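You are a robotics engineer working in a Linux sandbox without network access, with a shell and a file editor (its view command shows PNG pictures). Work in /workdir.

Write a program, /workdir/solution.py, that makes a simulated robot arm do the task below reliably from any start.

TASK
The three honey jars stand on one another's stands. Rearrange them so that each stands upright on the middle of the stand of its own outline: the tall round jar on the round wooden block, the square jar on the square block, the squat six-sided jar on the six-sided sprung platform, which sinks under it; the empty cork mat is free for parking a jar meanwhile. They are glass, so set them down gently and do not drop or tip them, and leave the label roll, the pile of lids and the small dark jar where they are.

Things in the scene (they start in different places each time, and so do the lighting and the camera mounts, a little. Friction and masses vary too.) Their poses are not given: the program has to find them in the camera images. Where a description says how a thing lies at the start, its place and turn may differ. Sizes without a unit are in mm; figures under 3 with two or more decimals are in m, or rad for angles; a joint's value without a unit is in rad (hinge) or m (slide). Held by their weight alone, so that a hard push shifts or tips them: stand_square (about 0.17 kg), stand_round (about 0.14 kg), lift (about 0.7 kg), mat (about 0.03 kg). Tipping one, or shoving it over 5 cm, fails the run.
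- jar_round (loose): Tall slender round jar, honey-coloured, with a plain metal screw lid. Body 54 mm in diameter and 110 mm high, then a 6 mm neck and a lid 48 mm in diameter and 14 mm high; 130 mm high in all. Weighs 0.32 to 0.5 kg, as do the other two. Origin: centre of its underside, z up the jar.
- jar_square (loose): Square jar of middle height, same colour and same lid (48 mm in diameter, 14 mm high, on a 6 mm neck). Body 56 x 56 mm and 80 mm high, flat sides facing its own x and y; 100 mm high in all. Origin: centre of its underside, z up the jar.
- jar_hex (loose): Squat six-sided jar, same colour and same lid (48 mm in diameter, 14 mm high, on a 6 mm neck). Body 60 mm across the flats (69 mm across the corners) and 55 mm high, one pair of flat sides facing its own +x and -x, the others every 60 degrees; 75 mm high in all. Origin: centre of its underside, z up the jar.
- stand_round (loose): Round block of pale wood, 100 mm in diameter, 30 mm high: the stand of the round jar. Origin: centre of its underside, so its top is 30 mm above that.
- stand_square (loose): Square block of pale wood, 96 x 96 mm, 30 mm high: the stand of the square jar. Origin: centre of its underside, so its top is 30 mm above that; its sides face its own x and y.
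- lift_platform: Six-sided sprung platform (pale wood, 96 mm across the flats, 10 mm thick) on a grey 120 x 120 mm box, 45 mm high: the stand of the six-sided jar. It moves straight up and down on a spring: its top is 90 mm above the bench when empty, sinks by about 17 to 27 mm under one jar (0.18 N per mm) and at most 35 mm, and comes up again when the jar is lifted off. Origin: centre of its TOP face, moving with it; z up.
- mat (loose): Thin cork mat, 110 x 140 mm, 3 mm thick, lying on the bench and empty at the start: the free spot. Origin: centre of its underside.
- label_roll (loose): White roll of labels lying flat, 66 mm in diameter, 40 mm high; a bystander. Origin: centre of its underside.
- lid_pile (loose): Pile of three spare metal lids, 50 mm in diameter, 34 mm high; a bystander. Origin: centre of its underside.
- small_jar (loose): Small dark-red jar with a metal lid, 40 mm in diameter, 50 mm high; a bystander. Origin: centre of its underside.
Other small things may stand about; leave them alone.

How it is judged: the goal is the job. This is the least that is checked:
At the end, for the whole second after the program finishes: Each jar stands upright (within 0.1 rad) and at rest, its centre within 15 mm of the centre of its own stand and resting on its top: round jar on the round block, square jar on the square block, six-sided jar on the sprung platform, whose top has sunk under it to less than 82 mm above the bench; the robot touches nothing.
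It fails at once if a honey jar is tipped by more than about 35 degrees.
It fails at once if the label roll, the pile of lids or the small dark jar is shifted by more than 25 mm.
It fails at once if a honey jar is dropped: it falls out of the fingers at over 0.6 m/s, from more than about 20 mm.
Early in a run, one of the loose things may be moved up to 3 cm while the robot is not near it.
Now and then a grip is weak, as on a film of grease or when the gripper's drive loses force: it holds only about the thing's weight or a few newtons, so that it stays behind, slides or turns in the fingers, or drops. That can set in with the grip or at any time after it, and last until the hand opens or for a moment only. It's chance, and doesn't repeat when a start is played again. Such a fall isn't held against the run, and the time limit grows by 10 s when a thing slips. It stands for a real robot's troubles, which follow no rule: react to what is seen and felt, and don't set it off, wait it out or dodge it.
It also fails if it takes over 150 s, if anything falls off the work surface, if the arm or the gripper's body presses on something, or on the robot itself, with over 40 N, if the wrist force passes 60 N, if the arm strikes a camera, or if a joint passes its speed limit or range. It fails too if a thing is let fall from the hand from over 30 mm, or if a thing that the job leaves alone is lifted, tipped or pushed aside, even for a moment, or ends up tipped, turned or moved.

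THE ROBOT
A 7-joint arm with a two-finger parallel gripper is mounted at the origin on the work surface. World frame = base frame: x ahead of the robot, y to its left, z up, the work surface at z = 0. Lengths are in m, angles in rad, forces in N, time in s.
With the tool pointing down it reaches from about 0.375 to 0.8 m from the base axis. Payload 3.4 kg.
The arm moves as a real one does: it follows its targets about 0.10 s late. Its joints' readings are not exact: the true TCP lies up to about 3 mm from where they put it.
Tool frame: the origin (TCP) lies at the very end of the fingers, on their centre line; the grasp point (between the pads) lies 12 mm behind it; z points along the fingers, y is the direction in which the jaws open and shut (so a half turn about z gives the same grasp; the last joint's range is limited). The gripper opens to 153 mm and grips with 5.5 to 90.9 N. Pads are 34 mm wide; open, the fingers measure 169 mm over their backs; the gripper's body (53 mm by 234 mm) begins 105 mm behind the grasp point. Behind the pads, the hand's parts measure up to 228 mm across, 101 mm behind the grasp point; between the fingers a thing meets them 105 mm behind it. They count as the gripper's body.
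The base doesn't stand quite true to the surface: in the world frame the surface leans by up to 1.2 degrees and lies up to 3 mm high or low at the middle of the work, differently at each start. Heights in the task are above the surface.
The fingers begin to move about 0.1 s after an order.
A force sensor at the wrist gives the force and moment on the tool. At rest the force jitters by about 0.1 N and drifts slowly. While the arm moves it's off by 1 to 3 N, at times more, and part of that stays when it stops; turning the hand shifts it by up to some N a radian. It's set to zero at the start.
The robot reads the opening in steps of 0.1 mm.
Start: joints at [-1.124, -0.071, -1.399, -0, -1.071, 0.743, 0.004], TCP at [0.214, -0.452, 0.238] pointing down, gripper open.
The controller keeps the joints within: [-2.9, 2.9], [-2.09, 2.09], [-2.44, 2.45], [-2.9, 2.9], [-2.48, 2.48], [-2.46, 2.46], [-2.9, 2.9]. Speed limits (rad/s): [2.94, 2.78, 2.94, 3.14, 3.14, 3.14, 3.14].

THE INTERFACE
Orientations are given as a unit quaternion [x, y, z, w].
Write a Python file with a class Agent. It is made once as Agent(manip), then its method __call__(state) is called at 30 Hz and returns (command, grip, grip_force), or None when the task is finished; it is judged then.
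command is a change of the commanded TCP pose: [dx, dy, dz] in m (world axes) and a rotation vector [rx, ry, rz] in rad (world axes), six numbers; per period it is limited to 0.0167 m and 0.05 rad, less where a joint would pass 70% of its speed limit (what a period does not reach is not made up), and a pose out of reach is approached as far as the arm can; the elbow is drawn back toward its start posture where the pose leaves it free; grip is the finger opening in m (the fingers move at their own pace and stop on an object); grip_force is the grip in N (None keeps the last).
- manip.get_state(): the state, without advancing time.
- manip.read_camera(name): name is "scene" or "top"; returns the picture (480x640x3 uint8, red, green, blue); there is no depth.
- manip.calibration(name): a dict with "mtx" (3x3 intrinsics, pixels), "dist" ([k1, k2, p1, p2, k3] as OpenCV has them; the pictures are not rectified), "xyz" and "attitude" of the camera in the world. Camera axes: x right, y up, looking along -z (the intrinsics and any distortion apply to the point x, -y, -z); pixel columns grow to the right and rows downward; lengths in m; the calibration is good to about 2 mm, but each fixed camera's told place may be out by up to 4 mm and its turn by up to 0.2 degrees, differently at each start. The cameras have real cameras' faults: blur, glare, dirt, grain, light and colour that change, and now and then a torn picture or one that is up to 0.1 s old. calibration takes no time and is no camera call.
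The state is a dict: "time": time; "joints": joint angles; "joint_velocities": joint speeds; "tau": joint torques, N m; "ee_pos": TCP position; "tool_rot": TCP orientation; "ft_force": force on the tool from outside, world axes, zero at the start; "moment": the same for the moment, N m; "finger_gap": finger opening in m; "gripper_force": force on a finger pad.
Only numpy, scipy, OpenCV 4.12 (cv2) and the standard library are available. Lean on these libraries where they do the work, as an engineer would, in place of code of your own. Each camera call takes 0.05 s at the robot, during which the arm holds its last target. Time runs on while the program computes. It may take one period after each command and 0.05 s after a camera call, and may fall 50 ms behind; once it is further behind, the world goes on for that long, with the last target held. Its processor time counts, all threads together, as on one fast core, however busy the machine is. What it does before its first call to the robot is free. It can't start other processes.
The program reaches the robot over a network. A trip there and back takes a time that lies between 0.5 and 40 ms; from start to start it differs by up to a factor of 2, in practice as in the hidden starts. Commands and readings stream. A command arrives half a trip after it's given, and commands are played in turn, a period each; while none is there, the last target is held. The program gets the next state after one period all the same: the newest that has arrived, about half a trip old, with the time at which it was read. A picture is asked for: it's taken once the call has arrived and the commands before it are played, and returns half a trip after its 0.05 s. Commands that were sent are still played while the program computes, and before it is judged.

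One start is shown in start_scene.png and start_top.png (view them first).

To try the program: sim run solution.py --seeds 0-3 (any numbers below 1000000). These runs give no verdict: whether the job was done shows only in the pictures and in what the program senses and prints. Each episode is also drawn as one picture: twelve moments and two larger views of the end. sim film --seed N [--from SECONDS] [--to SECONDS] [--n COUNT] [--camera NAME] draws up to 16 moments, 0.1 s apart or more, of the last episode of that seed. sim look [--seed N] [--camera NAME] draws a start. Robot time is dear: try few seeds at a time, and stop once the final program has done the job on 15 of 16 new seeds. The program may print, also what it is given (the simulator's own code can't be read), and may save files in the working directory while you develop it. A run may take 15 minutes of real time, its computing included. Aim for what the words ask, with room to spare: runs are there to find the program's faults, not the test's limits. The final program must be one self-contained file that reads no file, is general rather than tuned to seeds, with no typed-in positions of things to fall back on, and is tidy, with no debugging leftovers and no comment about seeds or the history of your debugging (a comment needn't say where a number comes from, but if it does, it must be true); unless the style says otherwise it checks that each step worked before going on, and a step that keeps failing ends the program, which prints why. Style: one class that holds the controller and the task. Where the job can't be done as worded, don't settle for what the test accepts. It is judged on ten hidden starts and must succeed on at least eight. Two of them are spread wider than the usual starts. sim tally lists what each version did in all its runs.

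View /workdir/start_scene.png

View /workdir/start_top.png

```bash
cd /workdir; ls -la; sim --help; nproc; python3 -c "import cv2,scipy,numpy;print(cv2.__version__,scipy.__version__,numpy.__version__)"
```

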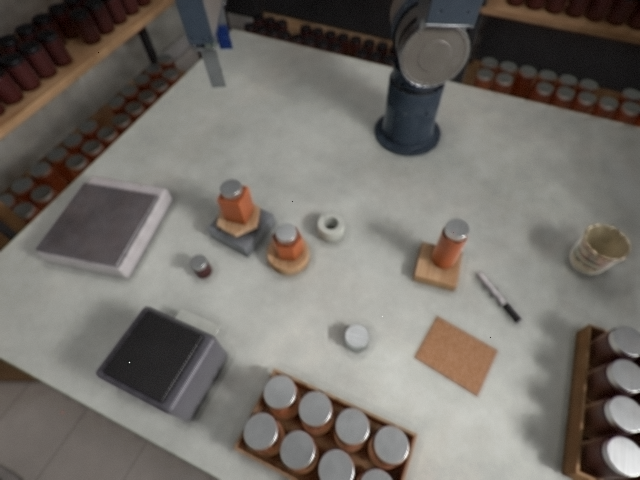

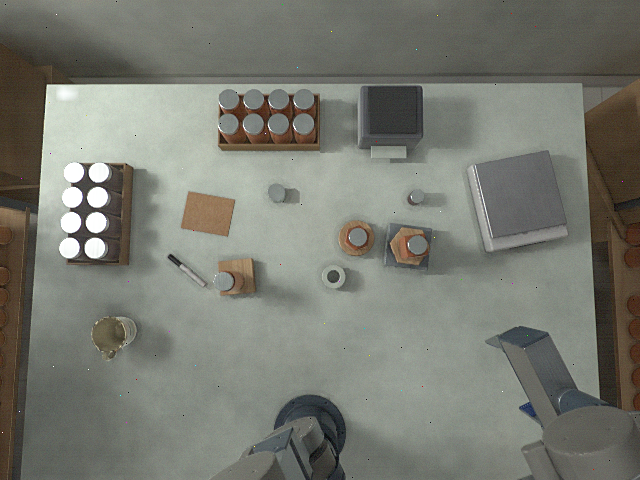

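```text
total 900
drwxr-xr-x  3 agent agent   4096 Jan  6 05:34 .
drwxr-xr-x 23 root  root    4096 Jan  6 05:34 ..
drwxr-xr-x  2 agent agent   4096 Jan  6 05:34 pics
-rw-r--r--  1 agent agent 386737 Jan  1  1970 start_scene.png
-rw-r--r--  1 agent agent 518657 Jan  1  1970 start_top.png
usage: sim [-h] {run,look,film,tally} ...

positional arguments:
  {run,look,film,tally}

options:
  -h, --help            show this help message and exit
4
4.12.0 1.16.1 2.3.5
```

```bash
cd /workdir; sim run --help; sim look --help; sim film --help; sim tally; ls pics; sim look --seed 1; ls pics
```

```text
usage: sim run [-h] [--seeds SEEDS] [--film] program

positional arguments:
  program

options:
  -h, --help     show this help message and exit
  --seeds SEEDS
  --film
usage: sim look [-h] [--seed SEED] [--camera CAMERA]

options:
  -h, --help       show this help message and exit
  --seed SEED
  --camera CAMERA
usage: sim film [-h] [--seed SEED] [--from START] [--to STOP] [--n N]
                [--camera CAMERA]

options:
  -h, --help       show this help message and exit
  --seed SEED
  --from START
  --to STOP
  --n N
  --camera CAMERA
no runs yet
picture: /workdir/pics/look_1.png
look_1.png
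```

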